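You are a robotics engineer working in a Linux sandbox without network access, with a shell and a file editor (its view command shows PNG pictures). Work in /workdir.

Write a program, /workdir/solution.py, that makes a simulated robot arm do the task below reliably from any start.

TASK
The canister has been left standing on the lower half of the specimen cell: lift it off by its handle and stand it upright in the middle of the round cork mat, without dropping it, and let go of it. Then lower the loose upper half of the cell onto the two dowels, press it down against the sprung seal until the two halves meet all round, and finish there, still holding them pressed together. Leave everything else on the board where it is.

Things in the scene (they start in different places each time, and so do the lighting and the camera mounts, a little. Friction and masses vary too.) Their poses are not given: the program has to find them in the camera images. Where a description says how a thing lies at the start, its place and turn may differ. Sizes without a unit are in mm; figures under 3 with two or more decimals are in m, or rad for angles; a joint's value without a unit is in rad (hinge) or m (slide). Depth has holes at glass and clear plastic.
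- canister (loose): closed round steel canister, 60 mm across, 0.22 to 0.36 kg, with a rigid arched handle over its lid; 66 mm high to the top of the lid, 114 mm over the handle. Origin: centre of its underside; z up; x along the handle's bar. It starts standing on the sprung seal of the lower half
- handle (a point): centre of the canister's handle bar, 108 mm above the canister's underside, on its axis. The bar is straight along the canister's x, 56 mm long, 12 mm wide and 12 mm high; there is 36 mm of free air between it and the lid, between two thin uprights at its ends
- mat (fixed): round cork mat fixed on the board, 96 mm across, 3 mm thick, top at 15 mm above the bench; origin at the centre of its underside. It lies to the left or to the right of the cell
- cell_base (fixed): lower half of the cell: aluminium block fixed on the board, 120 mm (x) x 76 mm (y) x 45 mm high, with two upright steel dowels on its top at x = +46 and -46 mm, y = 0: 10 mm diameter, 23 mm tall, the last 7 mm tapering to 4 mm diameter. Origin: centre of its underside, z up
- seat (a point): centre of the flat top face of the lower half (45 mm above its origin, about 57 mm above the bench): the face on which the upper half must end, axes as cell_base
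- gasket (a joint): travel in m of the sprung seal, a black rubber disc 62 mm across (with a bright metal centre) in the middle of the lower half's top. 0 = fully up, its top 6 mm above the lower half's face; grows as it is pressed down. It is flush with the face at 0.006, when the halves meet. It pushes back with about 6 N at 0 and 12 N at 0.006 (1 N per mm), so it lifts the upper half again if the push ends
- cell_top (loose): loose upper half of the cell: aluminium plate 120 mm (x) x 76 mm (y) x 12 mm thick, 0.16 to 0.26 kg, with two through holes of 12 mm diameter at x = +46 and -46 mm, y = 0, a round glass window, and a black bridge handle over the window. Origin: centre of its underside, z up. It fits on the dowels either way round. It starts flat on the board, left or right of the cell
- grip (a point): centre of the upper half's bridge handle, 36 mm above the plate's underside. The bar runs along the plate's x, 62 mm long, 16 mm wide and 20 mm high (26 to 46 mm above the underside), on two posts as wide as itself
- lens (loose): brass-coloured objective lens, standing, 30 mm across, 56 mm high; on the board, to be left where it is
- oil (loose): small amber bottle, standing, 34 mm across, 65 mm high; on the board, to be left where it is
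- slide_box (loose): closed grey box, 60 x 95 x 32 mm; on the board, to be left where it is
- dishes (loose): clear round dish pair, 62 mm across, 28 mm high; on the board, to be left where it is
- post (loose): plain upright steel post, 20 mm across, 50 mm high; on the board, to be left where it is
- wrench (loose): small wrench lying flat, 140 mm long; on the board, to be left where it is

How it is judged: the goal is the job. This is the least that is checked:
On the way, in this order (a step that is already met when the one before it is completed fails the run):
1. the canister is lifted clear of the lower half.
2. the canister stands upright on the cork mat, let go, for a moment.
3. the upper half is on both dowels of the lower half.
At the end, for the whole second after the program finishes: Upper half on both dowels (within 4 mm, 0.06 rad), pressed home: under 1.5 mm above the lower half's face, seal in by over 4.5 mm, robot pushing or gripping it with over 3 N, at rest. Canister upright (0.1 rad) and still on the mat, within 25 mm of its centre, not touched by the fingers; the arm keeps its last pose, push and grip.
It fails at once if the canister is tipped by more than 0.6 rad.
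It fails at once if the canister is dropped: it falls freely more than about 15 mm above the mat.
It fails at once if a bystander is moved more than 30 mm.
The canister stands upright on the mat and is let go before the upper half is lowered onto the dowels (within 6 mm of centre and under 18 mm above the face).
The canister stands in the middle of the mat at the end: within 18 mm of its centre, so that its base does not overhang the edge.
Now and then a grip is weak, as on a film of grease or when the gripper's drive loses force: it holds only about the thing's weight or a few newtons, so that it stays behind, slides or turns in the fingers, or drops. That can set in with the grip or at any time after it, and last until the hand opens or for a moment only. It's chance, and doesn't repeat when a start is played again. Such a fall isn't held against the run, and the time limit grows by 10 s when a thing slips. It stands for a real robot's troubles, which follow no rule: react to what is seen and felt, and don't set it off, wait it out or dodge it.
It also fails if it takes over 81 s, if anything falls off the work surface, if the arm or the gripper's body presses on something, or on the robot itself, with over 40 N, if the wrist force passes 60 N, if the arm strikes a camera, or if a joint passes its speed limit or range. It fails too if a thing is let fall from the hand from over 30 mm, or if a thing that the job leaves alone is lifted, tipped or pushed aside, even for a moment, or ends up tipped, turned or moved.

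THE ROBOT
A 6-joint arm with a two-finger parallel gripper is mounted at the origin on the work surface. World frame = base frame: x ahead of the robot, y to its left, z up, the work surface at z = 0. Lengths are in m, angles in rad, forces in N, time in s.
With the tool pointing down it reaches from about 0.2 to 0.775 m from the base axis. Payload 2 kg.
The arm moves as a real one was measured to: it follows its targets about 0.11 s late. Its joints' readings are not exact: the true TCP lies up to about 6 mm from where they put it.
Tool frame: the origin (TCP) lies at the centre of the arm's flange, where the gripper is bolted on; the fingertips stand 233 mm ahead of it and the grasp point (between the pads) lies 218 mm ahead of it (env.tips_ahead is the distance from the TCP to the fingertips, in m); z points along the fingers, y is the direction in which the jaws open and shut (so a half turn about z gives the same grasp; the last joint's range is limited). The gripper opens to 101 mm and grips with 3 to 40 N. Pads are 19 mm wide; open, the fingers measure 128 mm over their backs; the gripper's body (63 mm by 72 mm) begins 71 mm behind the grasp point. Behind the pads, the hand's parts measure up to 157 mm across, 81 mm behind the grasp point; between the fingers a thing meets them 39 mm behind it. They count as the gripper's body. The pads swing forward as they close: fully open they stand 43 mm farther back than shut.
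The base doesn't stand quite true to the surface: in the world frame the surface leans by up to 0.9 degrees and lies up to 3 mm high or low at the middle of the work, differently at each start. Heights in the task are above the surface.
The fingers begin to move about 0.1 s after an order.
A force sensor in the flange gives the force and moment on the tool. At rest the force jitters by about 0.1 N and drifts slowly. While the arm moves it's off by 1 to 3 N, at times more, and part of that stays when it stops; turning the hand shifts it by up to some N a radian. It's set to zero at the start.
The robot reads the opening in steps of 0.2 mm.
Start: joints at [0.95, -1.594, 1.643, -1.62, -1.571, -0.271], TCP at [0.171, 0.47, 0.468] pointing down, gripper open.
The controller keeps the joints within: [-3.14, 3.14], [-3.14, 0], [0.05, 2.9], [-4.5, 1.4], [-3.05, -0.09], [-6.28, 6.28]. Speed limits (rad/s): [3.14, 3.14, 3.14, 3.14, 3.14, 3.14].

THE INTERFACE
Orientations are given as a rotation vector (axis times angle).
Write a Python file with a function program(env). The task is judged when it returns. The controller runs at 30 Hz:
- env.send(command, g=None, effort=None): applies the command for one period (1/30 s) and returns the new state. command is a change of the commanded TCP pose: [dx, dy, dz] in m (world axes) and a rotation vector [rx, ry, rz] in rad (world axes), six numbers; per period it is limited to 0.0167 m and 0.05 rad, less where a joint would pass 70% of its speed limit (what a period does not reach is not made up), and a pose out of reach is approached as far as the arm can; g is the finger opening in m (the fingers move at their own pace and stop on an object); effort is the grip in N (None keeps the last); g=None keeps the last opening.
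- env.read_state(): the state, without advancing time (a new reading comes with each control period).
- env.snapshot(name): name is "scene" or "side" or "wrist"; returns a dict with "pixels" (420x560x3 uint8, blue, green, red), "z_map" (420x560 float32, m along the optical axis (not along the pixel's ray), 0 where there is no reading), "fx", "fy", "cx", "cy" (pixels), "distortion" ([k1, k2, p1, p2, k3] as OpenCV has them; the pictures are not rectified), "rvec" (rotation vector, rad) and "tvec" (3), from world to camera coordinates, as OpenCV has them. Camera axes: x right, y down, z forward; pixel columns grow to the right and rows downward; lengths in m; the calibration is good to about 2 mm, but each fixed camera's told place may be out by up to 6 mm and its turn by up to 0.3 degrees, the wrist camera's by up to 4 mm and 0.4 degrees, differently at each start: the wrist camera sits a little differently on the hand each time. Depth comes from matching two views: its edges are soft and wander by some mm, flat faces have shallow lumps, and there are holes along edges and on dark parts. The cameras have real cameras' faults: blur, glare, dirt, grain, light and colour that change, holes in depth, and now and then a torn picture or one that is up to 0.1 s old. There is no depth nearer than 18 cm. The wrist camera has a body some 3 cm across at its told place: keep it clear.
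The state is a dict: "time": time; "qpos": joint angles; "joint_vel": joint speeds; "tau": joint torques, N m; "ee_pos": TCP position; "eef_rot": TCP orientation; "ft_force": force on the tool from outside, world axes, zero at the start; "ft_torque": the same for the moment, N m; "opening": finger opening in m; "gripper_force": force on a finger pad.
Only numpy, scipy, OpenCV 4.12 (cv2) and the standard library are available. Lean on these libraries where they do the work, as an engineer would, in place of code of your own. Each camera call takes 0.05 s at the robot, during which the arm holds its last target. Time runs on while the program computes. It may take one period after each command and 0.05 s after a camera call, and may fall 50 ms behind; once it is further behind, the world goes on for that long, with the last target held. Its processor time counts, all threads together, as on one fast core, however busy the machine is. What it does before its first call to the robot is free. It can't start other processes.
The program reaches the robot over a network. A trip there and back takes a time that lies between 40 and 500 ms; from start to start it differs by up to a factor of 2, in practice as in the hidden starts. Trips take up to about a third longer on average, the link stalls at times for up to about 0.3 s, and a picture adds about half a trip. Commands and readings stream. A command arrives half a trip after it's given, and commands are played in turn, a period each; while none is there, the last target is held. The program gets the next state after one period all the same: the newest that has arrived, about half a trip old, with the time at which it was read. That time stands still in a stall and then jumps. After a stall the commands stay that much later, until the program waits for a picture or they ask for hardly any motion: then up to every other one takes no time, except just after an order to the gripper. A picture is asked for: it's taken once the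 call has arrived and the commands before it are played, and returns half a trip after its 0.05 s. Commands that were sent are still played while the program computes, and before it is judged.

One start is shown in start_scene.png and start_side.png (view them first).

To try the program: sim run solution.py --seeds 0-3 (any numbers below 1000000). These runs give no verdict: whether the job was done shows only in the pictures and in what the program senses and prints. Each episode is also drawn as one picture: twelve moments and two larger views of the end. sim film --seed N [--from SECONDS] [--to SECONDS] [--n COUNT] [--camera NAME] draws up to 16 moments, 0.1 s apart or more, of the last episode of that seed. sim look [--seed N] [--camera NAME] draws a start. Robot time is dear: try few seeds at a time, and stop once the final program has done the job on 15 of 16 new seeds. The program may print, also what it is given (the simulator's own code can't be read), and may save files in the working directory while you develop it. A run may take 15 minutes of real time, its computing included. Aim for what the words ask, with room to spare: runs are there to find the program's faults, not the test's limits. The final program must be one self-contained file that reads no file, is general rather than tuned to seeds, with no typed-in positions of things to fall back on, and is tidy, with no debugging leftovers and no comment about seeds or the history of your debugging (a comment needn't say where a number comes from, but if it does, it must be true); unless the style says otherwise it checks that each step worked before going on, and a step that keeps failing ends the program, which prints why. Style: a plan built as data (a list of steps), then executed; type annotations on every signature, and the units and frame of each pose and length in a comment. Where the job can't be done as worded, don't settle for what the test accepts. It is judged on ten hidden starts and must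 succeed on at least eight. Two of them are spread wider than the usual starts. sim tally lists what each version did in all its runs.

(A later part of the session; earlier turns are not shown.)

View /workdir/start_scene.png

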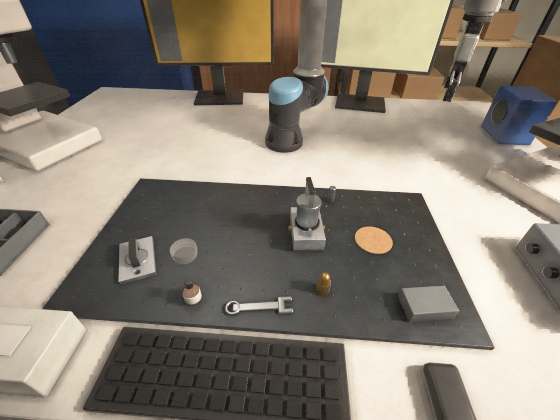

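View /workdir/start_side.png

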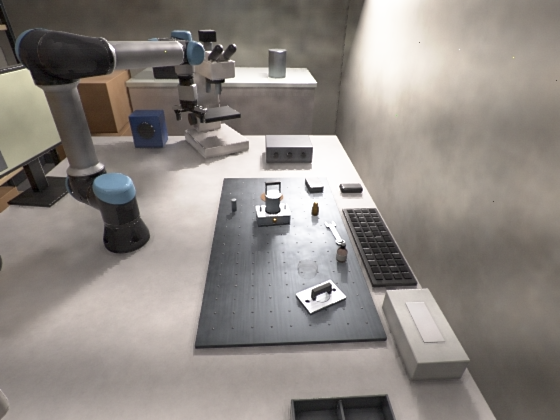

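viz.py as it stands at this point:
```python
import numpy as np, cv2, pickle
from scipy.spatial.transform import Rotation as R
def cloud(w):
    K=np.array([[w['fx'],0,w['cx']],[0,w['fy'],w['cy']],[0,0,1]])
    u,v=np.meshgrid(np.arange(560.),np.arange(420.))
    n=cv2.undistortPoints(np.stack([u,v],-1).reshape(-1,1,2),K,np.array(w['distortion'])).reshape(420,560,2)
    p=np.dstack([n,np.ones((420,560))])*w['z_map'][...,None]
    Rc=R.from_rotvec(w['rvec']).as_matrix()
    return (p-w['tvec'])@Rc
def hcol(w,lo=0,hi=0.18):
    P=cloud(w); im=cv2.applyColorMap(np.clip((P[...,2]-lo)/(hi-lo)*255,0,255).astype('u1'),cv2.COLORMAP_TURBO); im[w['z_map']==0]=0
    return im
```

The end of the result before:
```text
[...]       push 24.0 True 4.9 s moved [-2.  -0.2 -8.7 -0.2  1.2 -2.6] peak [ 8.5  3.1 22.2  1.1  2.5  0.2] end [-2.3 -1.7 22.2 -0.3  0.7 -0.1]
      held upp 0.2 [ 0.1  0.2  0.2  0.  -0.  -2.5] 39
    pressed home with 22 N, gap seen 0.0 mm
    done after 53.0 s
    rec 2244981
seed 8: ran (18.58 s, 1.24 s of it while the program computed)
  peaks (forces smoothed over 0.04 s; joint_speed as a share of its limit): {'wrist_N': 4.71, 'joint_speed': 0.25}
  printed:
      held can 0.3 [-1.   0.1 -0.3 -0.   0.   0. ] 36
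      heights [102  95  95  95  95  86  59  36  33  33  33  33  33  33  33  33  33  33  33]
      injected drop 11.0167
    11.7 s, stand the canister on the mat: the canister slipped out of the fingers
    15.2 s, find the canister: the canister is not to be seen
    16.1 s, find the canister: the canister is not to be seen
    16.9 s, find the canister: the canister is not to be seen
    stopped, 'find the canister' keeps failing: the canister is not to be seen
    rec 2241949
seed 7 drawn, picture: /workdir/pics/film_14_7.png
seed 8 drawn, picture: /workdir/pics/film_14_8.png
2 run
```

```bash
cd /workdir; sim film --seed 8 --from 10.9 --to 12.4 --n 16 --camera wrist
```

View /workdir/pics/film_14_8.png

```text
picture: /workdir/pics/part_1_8.png
```

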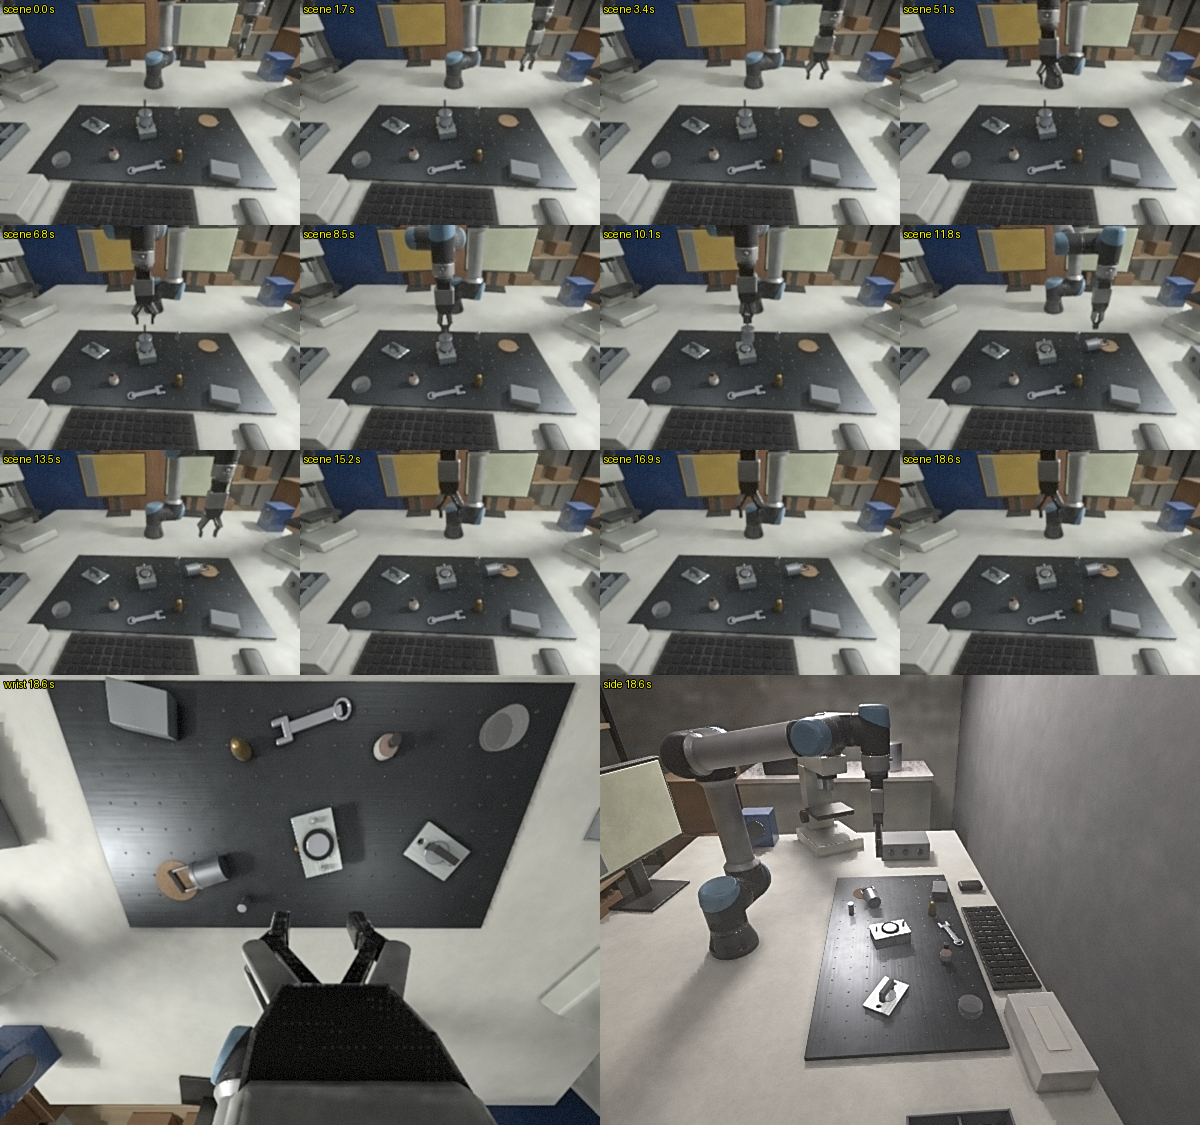

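View /workdir/pics/part_1_8.png

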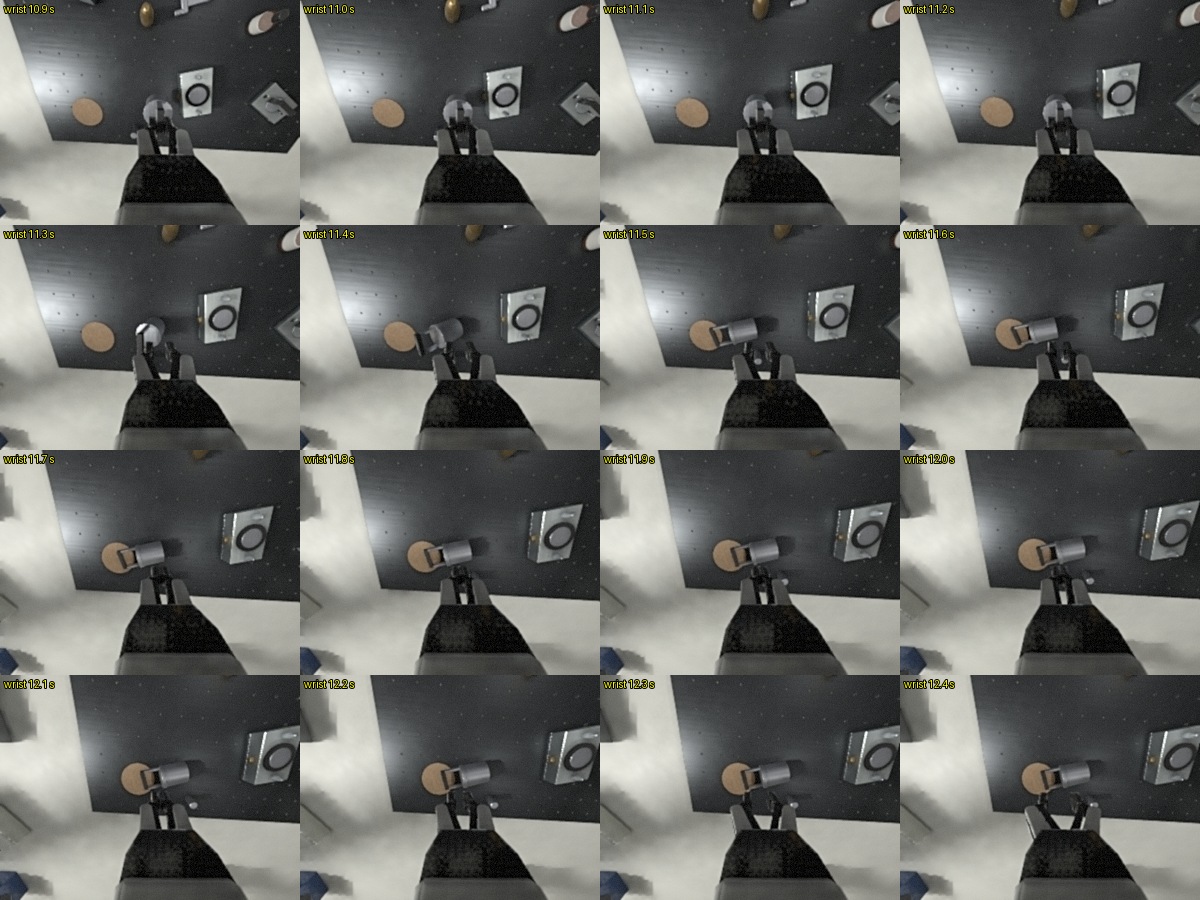

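```bash
cd /workdir; mk(){ (cat solution.py harness_tail.py; echo "MODE=$2"; cat inject_tail.py) > $1.py; }
mk ia "{'off':(0.0,0.007,0.0,0)}"
mk ib "{'drop':'upper half','at':-0.002}"
mk ic "{'drop':'upper half','at':-0.06}"
(sim run ia.py --seeds 11; sim run ib.py --seeds 12; sim run ic.py --seeds 13) | grep -v -e "held can" -e "push 4"
```

```text
seed 11: ran (68.45 s, 3.89 s of it while the program computed)
  peaks (forces smoothed over 0.04 s; joint_speed as a share of its limit): {'wrist_N': 28.31, 'joint_speed': 0.42}
  printed:
      heights [102  95  95  95  95  92  75  68  45  33  33  33  33  33  33  33  33  33  33  33  33  33  33  33  33]
    the canister stands 6.5 mm from the mat's centre
      held upp 0.2 [ 0.4  0.1 -0.2  0.  -0.   0.2] 36
      heights [102  95  95  95  95  95  95  95  95  95  95  95  95  95]
      held upp 0.1 [ 0.1  0.1 -0.1  0.   0.  -1.4] 36
      push 16.0 True 0.5 s moved [-0.  -0.  -2.5  0.   0.   0. ] peak [ 4.4  0.4 16.8  0.1  1.4  0. ] end [-4.4  0.2 16.8 -0.1  1.4 -0. ]
    38.0 s, lower it onto the dowels: the upper half does not go onto the dowels
      heights [95 95 95 95 95 95 95 95 95 95 95 95 95 95]
      held upp 0.0 [-0.1 -0.1 -0.  -0.   0.   0.9] 36
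      held upp 0.2 [ 0.6  0.1 -0.2  0.  -0.  -1.3] 36
      heights [102  95  95  95  95  95  95  95  95  95  95  95  95  95]
      held upp 0.0 [ 0.1  0.1  0.   0.  -0.  -0.4] 36
      push 16.0 False 3.1 s moved [  0.1  -0.1 -17.1   0.   -0.    0. ] peak [0.5 0.6 0.5 0.  0.  0. ] end [-0.1  0.4  0.  -0.   0.  -0. ]
      push 24.0 True 4.0 s moved [-1.3 -0.1 -8.5  0.   3.  -0. ] peak [11.7  0.5 28.1  0.2  3.7  0. ] end [-2.7 -0.1 22.3  0.   0.8 -0. ]
      held upp 0.1 [ 0.   0.   0.1  0.   0.  -0.9] 39
    pressed home with 22 N, gap seen -0.2 mm
    done after 67.0 s
    rec 2255358
seed 11 drawn, picture: /workdir/pics/film_15_11.png
1 run
seed 12: ran (61.43 s, 3.79 s of it while the program computed)
  peaks (forces smoothed over 0.04 s; joint_speed as a share of its limit): {'wrist_N': 27.73, 'joint_speed': 0.39}
  printed:
      heights [102  95  95  95  95  86  59  36  33  33  33  33  33  33  33  33  33  33  33  33  33]
    11.9 s, stand the canister on the mat: the canister slipped out of the fingers
      heights [102  95  95  95  95  86  59  36  33  33  33  33  33  33  33  33  33  33  33  33  33]
    the canister stands 1.5 mm from the mat's centre
      held upp 0.6 [ 1.   0.7 -0.6  0.   0.  -2.8] 44
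      heights [102  95  95  95  95  95  95  95  95  95  95  95  95  95  95  95  95  95  95  95  95]
      injected drop 42.6333
    43.2 s, lower it onto the dowels: the upper half slipped out of the fingers
      held upp 0.5 [ 0.3 -0.  -0.5  0.  -0.  -9.4] 36
      held upp 0.0 [ 0. -0. -0. -0.  0.  0.] 36
      push 16.0 False 3.0 s moved [  0.2  -0.1 -17.2  -0.   -0.   -0. ] peak [0.7 0.6 0.6 0.  0.  0. ] end [ 0.4 -0.2 -0.3  0.   0.  -0. ]
      push 24.0 True 4.0 s moved [-1.3  0.3 -8.5 -0.   3.8  0. ] peak [11.5  4.2 27.4  1.1  3.5  0. ] end [-2.9  1.9 22.3  0.4  0.8  0. ]
      held upp 0.1 [ 0.  -0.   0.1 -0.   0.  -0.2] 39
    pressed home with 22 N, gap seen -0.2 mm
    done after 60.1 s
    rec 2262622
seed 12 drawn, picture: /workdir/pics/film_16_12.png
1 run
seed 13: ran (69.81 s, 8.06 s of it while the program computed)
  peaks (forces smoothed over 0.04 s; joint_speed as a share of its limit): {'wrist_N': 7.29, 'joint_speed': 0.48}
  printed:
      heights [102  95  95  95  94  77  50  34  33  33  33  33  33  33  33  33  33  33  33  33  33  33  33  33  33  33  33  33  33]
    the canister stands 4.4 mm from the mat's centre
      held upp 0.7 [-0.2  0.1 -0.7  0.  -0.  -0.4] 36
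      heights [102  95  95  95  95  95  95  95  95  95  95  95  95  95  95  95  95  95  95]
      injected drop 38.0833
    38.5 s, lower it onto the dowels: the upper half slipped out of the fingers
    42.3 s, find the upper half: the upper half is not to be seen
    43.5 s, find the upper half: the upper half is not to be seen
    49.9 s, measure the upper half: the upper half is not to be seen
    58.5 s, measure the upper half: the upper half is not to be seen
    67.3 s, measure the upper half: the upper half is not to be seen
    stopped, 'measure the upper half' keeps failing: the upper half is not to be seen
    rec 2270215
seed 13 drawn, picture: /workdir/pics/film_17_13.png
1 run
```

```bash
cd /workdir; python3 -c "
from viz import *
np.set_printoptions(precision=2,suppress=True,linewidth=200)
sh,l=pickle.load(open('data/r2262622.pkl','rb'))
for c,g,s in l[::2]:
    if 9<s['time']<12: print(round(s['time'],2),g,s['ee_pos']*1000,s['ft_force'],round(s['opening']*1000,1),round(s['gripper_force'],1))
ims=[]
def crop(w): return cv2.resize(w['pixels'][40:280,140:460],(560,420),interpolation=cv2.INTER_CUBIC)
sh,l=pickle.load(open('data/r2270215.pkl','rb'))
print([(i,s[0],s[1][:3]) for i,s in enumerate(sh)])
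ims.append(np.hstack([sh[-2][2]['pixels'],sh[-1][2]['pixels'],hcol(sh[-1][2])]))
c=[]
for f in ('2255358','2270215','2262622'):
  sh,l=pickle.load(open('data/r%s.pkl'%f,'rb'))
  c.append(crop([s for s in sh if 'check_canister' in s[1]][-1][2]))
ims.append(np.hstack(c))
cv2.imwrite('m.png',np.vstack(ims))
"
```

View /workdir/m.png

View /workdir/pics/film_17_13.png

```text
9.03 None [465.72 -27.93 429.39] [1.76 2.11 0.79] 50.1 0.0
9.09 None [465.84 -28.02 427.03] [1.8  1.75 0.82] 50.1 0.0
9.15 None [465.91 -28.04 424.18] [1.88 1.59 0.04] 50.1 0.0
9.22 None [465.98 -28.06 419.48] [1.42 1.37 0.75] 50.1 0.0
9.29 None [466.05 -28.07 414.62] [1.78 2.36 0.22] 50.1 0.0
9.36 None [466.11 -28.08 409.54] [ 1.25  1.85 -0.14] 50.1 0.0
9.43 None [466.18 -28.1  404.52] [ 0.7   1.66 -0.02] 50.1 0.0
9.49 None [466.23 -28.1  399.94] [1.72 2.17 0.72] 50.1 0.0
9.56 None [466.27 -28.12 396.09] [2.22 1.9  0.3 ] 50.1 0.0
9.62 None [466.3  -28.13 393.26] [1.89 2.17 0.6 ] 50.1 0.0
9.69 None [466.33 -28.14 391.64] [ 1.55  1.86 -0.06] 50.1 0.0
9.75 None [466.33 -28.15 391.06] [1.51 2.05 0.39] 50.1 0.0
9.81 None [466.34 -28.15 390.88] [1.37 2.11 0.36] 50.1 0.0
9.88 0.0 [466.34 -28.15 390.84] [1.23 1.8  0.63] 50.1 0.0
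9.95 0.0 [466.34 -28.14 390.85] [1.11 1.64 0.64] 50.1 0.0
10.03 0.0 [466.34 -28.15 390.83] [1.54 1.83 0.69] 50.1 0.0
10.09 0.0 [466.34 -28.14 390.84] [1.46 1.81 0.19] 45.0 0.0
10.16 0.0 [466.33 -28.15 390.84] [1.62 2.08 0.37] 36.5 0.0
10.22 0.0 [466.34 -28.14 390.82] [1.52 2.05 0.46] 28.1 0.0
10.29 0.0 [466.34 -28.14 390.84] [1.3  1.84 0.28] 19.6 0.0
10.36 0.0 [466.35 -28.14 390.85] [2.55 2.63 2.41] 11.4 13.1
10.43 0.0 [466.37 -28.15 391.04] [1.24 2.09 3.58] 10.7 36.5
10.49 0.0 [466.36 -28.14 391.07] [1.58 2.16 3.4 ] 10.7 36.5
10.56 None [466.35 -28.13 391.06] [1.34 2.23 3.52] 10.7 36.5
10.62 None [466.36 -28.13 391.06] [1.38 2.26 3.28] 10.7 36.5
10.68 None [466.33 -28.14 391.15] [1.69 2.   3.03] 10.7 36.5
10.76 None [466.25 -28.12 392.42] [ 1.46  1.17 -3.11] 10.7 35.6
10.82 None [466.23 -28.12 396.41] [ 2.01  1.91 -3.28] 10.7 35.6
10.89 None [466.18 -28.12 402.96] [ 1.04  2.03 -3.39] 10.7 35.6
10.94 None [466.14 -28.11 409.14] [ 1.04  2.24 -3.3 ] 10.7 35.6
11.03 None [466.02 -28.08 420.54] [ 2.29  1.91 -2.68] 10.7 35.6
11.09 None [465.9  -28.04 429.45] [ 1.93  1.84 -2.02] 10.7 35.7
11.16 None [465.8  -28.01 436.99] [ 1.95  1.13 -2.71] 10.7 35.7
11.22 None [465.7  -27.98 442.27] [ 1.68  1.53 -2.  ] 10.7 35.7
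11.29 None [465.64 -27.96 444.81] [ 1.44  2.06 -2.78] 10.7 35.7
11.36 None [465.61 -27.94 445.52] [ 1.2   1.91 -2.76] 10.7 35.7
11.41 None [465.61 -27.96 445.65] [ 1.36  1.79 -2.72] 10.7 35.7
11.67 None [465.61 -27.96 445.71] [ 1.56  1.83 -2.45] 10.7 35.7
11.78 None [465.62 -27.96 445.73] [ 1.4   1.72 -1.96] 10.5 29.8
11.85 None [465.61 -27.97 445.76] [ 1.49  1.8  -1.72] 9.5 29.9
11.92 0.05 [465.66 -28.13 445.69] [1.67 2.11 0.19] 0.6 0.0
11.98 0.05 [465.77 -28.72 445.14] [1.71 1.83 0.21] 0.0 0.0
[(0, 'scene', ['find_board', 'program', 'program']), (1, 'scene', ['search', 'find_mat', 'program']), (2, 'wrist', ['view_from_above', 'find_mat', 'program']), (3, 'scene', ['search', 'find', 'program']), (4, 'wrist', ['view_from_above', 'measure', 'program']), (5, 'wrist', ['measure_held', 'measure_held', 'lift']), (6, 'wrist', ['measure_held', 'measure_held', 'put_down']), (7, 'wrist', ['view_from_above', 'measure', 'check_canister']), (8, 'scene', ['search', 'find', 'program']), (9, 'wrist', ['view_from_above', 'measure', 'program']), (10, 'scene', ['search', 'find', 'program']), (11, 'wrist', ['view_from_above', 'measure', 'program']), (12, 'wrist', ['measure_held', 'measure_held', 'lift']), (13, 'scene', ['search', 'find', 'program']), (14, 'wrist', ['view_from_above', 'search', 'find']), (15, 'scene', ['search', 'find', 'program']), (16, 'wrist', ['view_from_above', 'search', 'find']), (17, 'scene', ['search', 'find', 'program']), (18, 'wrist', ['view_from_above', 'search', 'find']), (19, 'wrist', ['view_from_above', 'measure', 'program']), (20, 'wrist', ['view_from_above', 'measure', 'program']), (21, 'scene', ['search', 'find', 'program']), (22, 'wrist', ['view_from_above', 'search', 'find']), (23, 'wrist', ['view_from_above', 'measure', 'program']), (24, 'wrist', ['view_from_above', 'measure', 'program']), (25, 'scene', ['search', 'find', 'program']), (26, 'wrist', ['view_from_above', 'search', 'find']), (27, 'wrist', ['view_from_above', 'measure', 'program']), (28,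 'wrist', ['view_from_above', 'measure', 'program'])]
```

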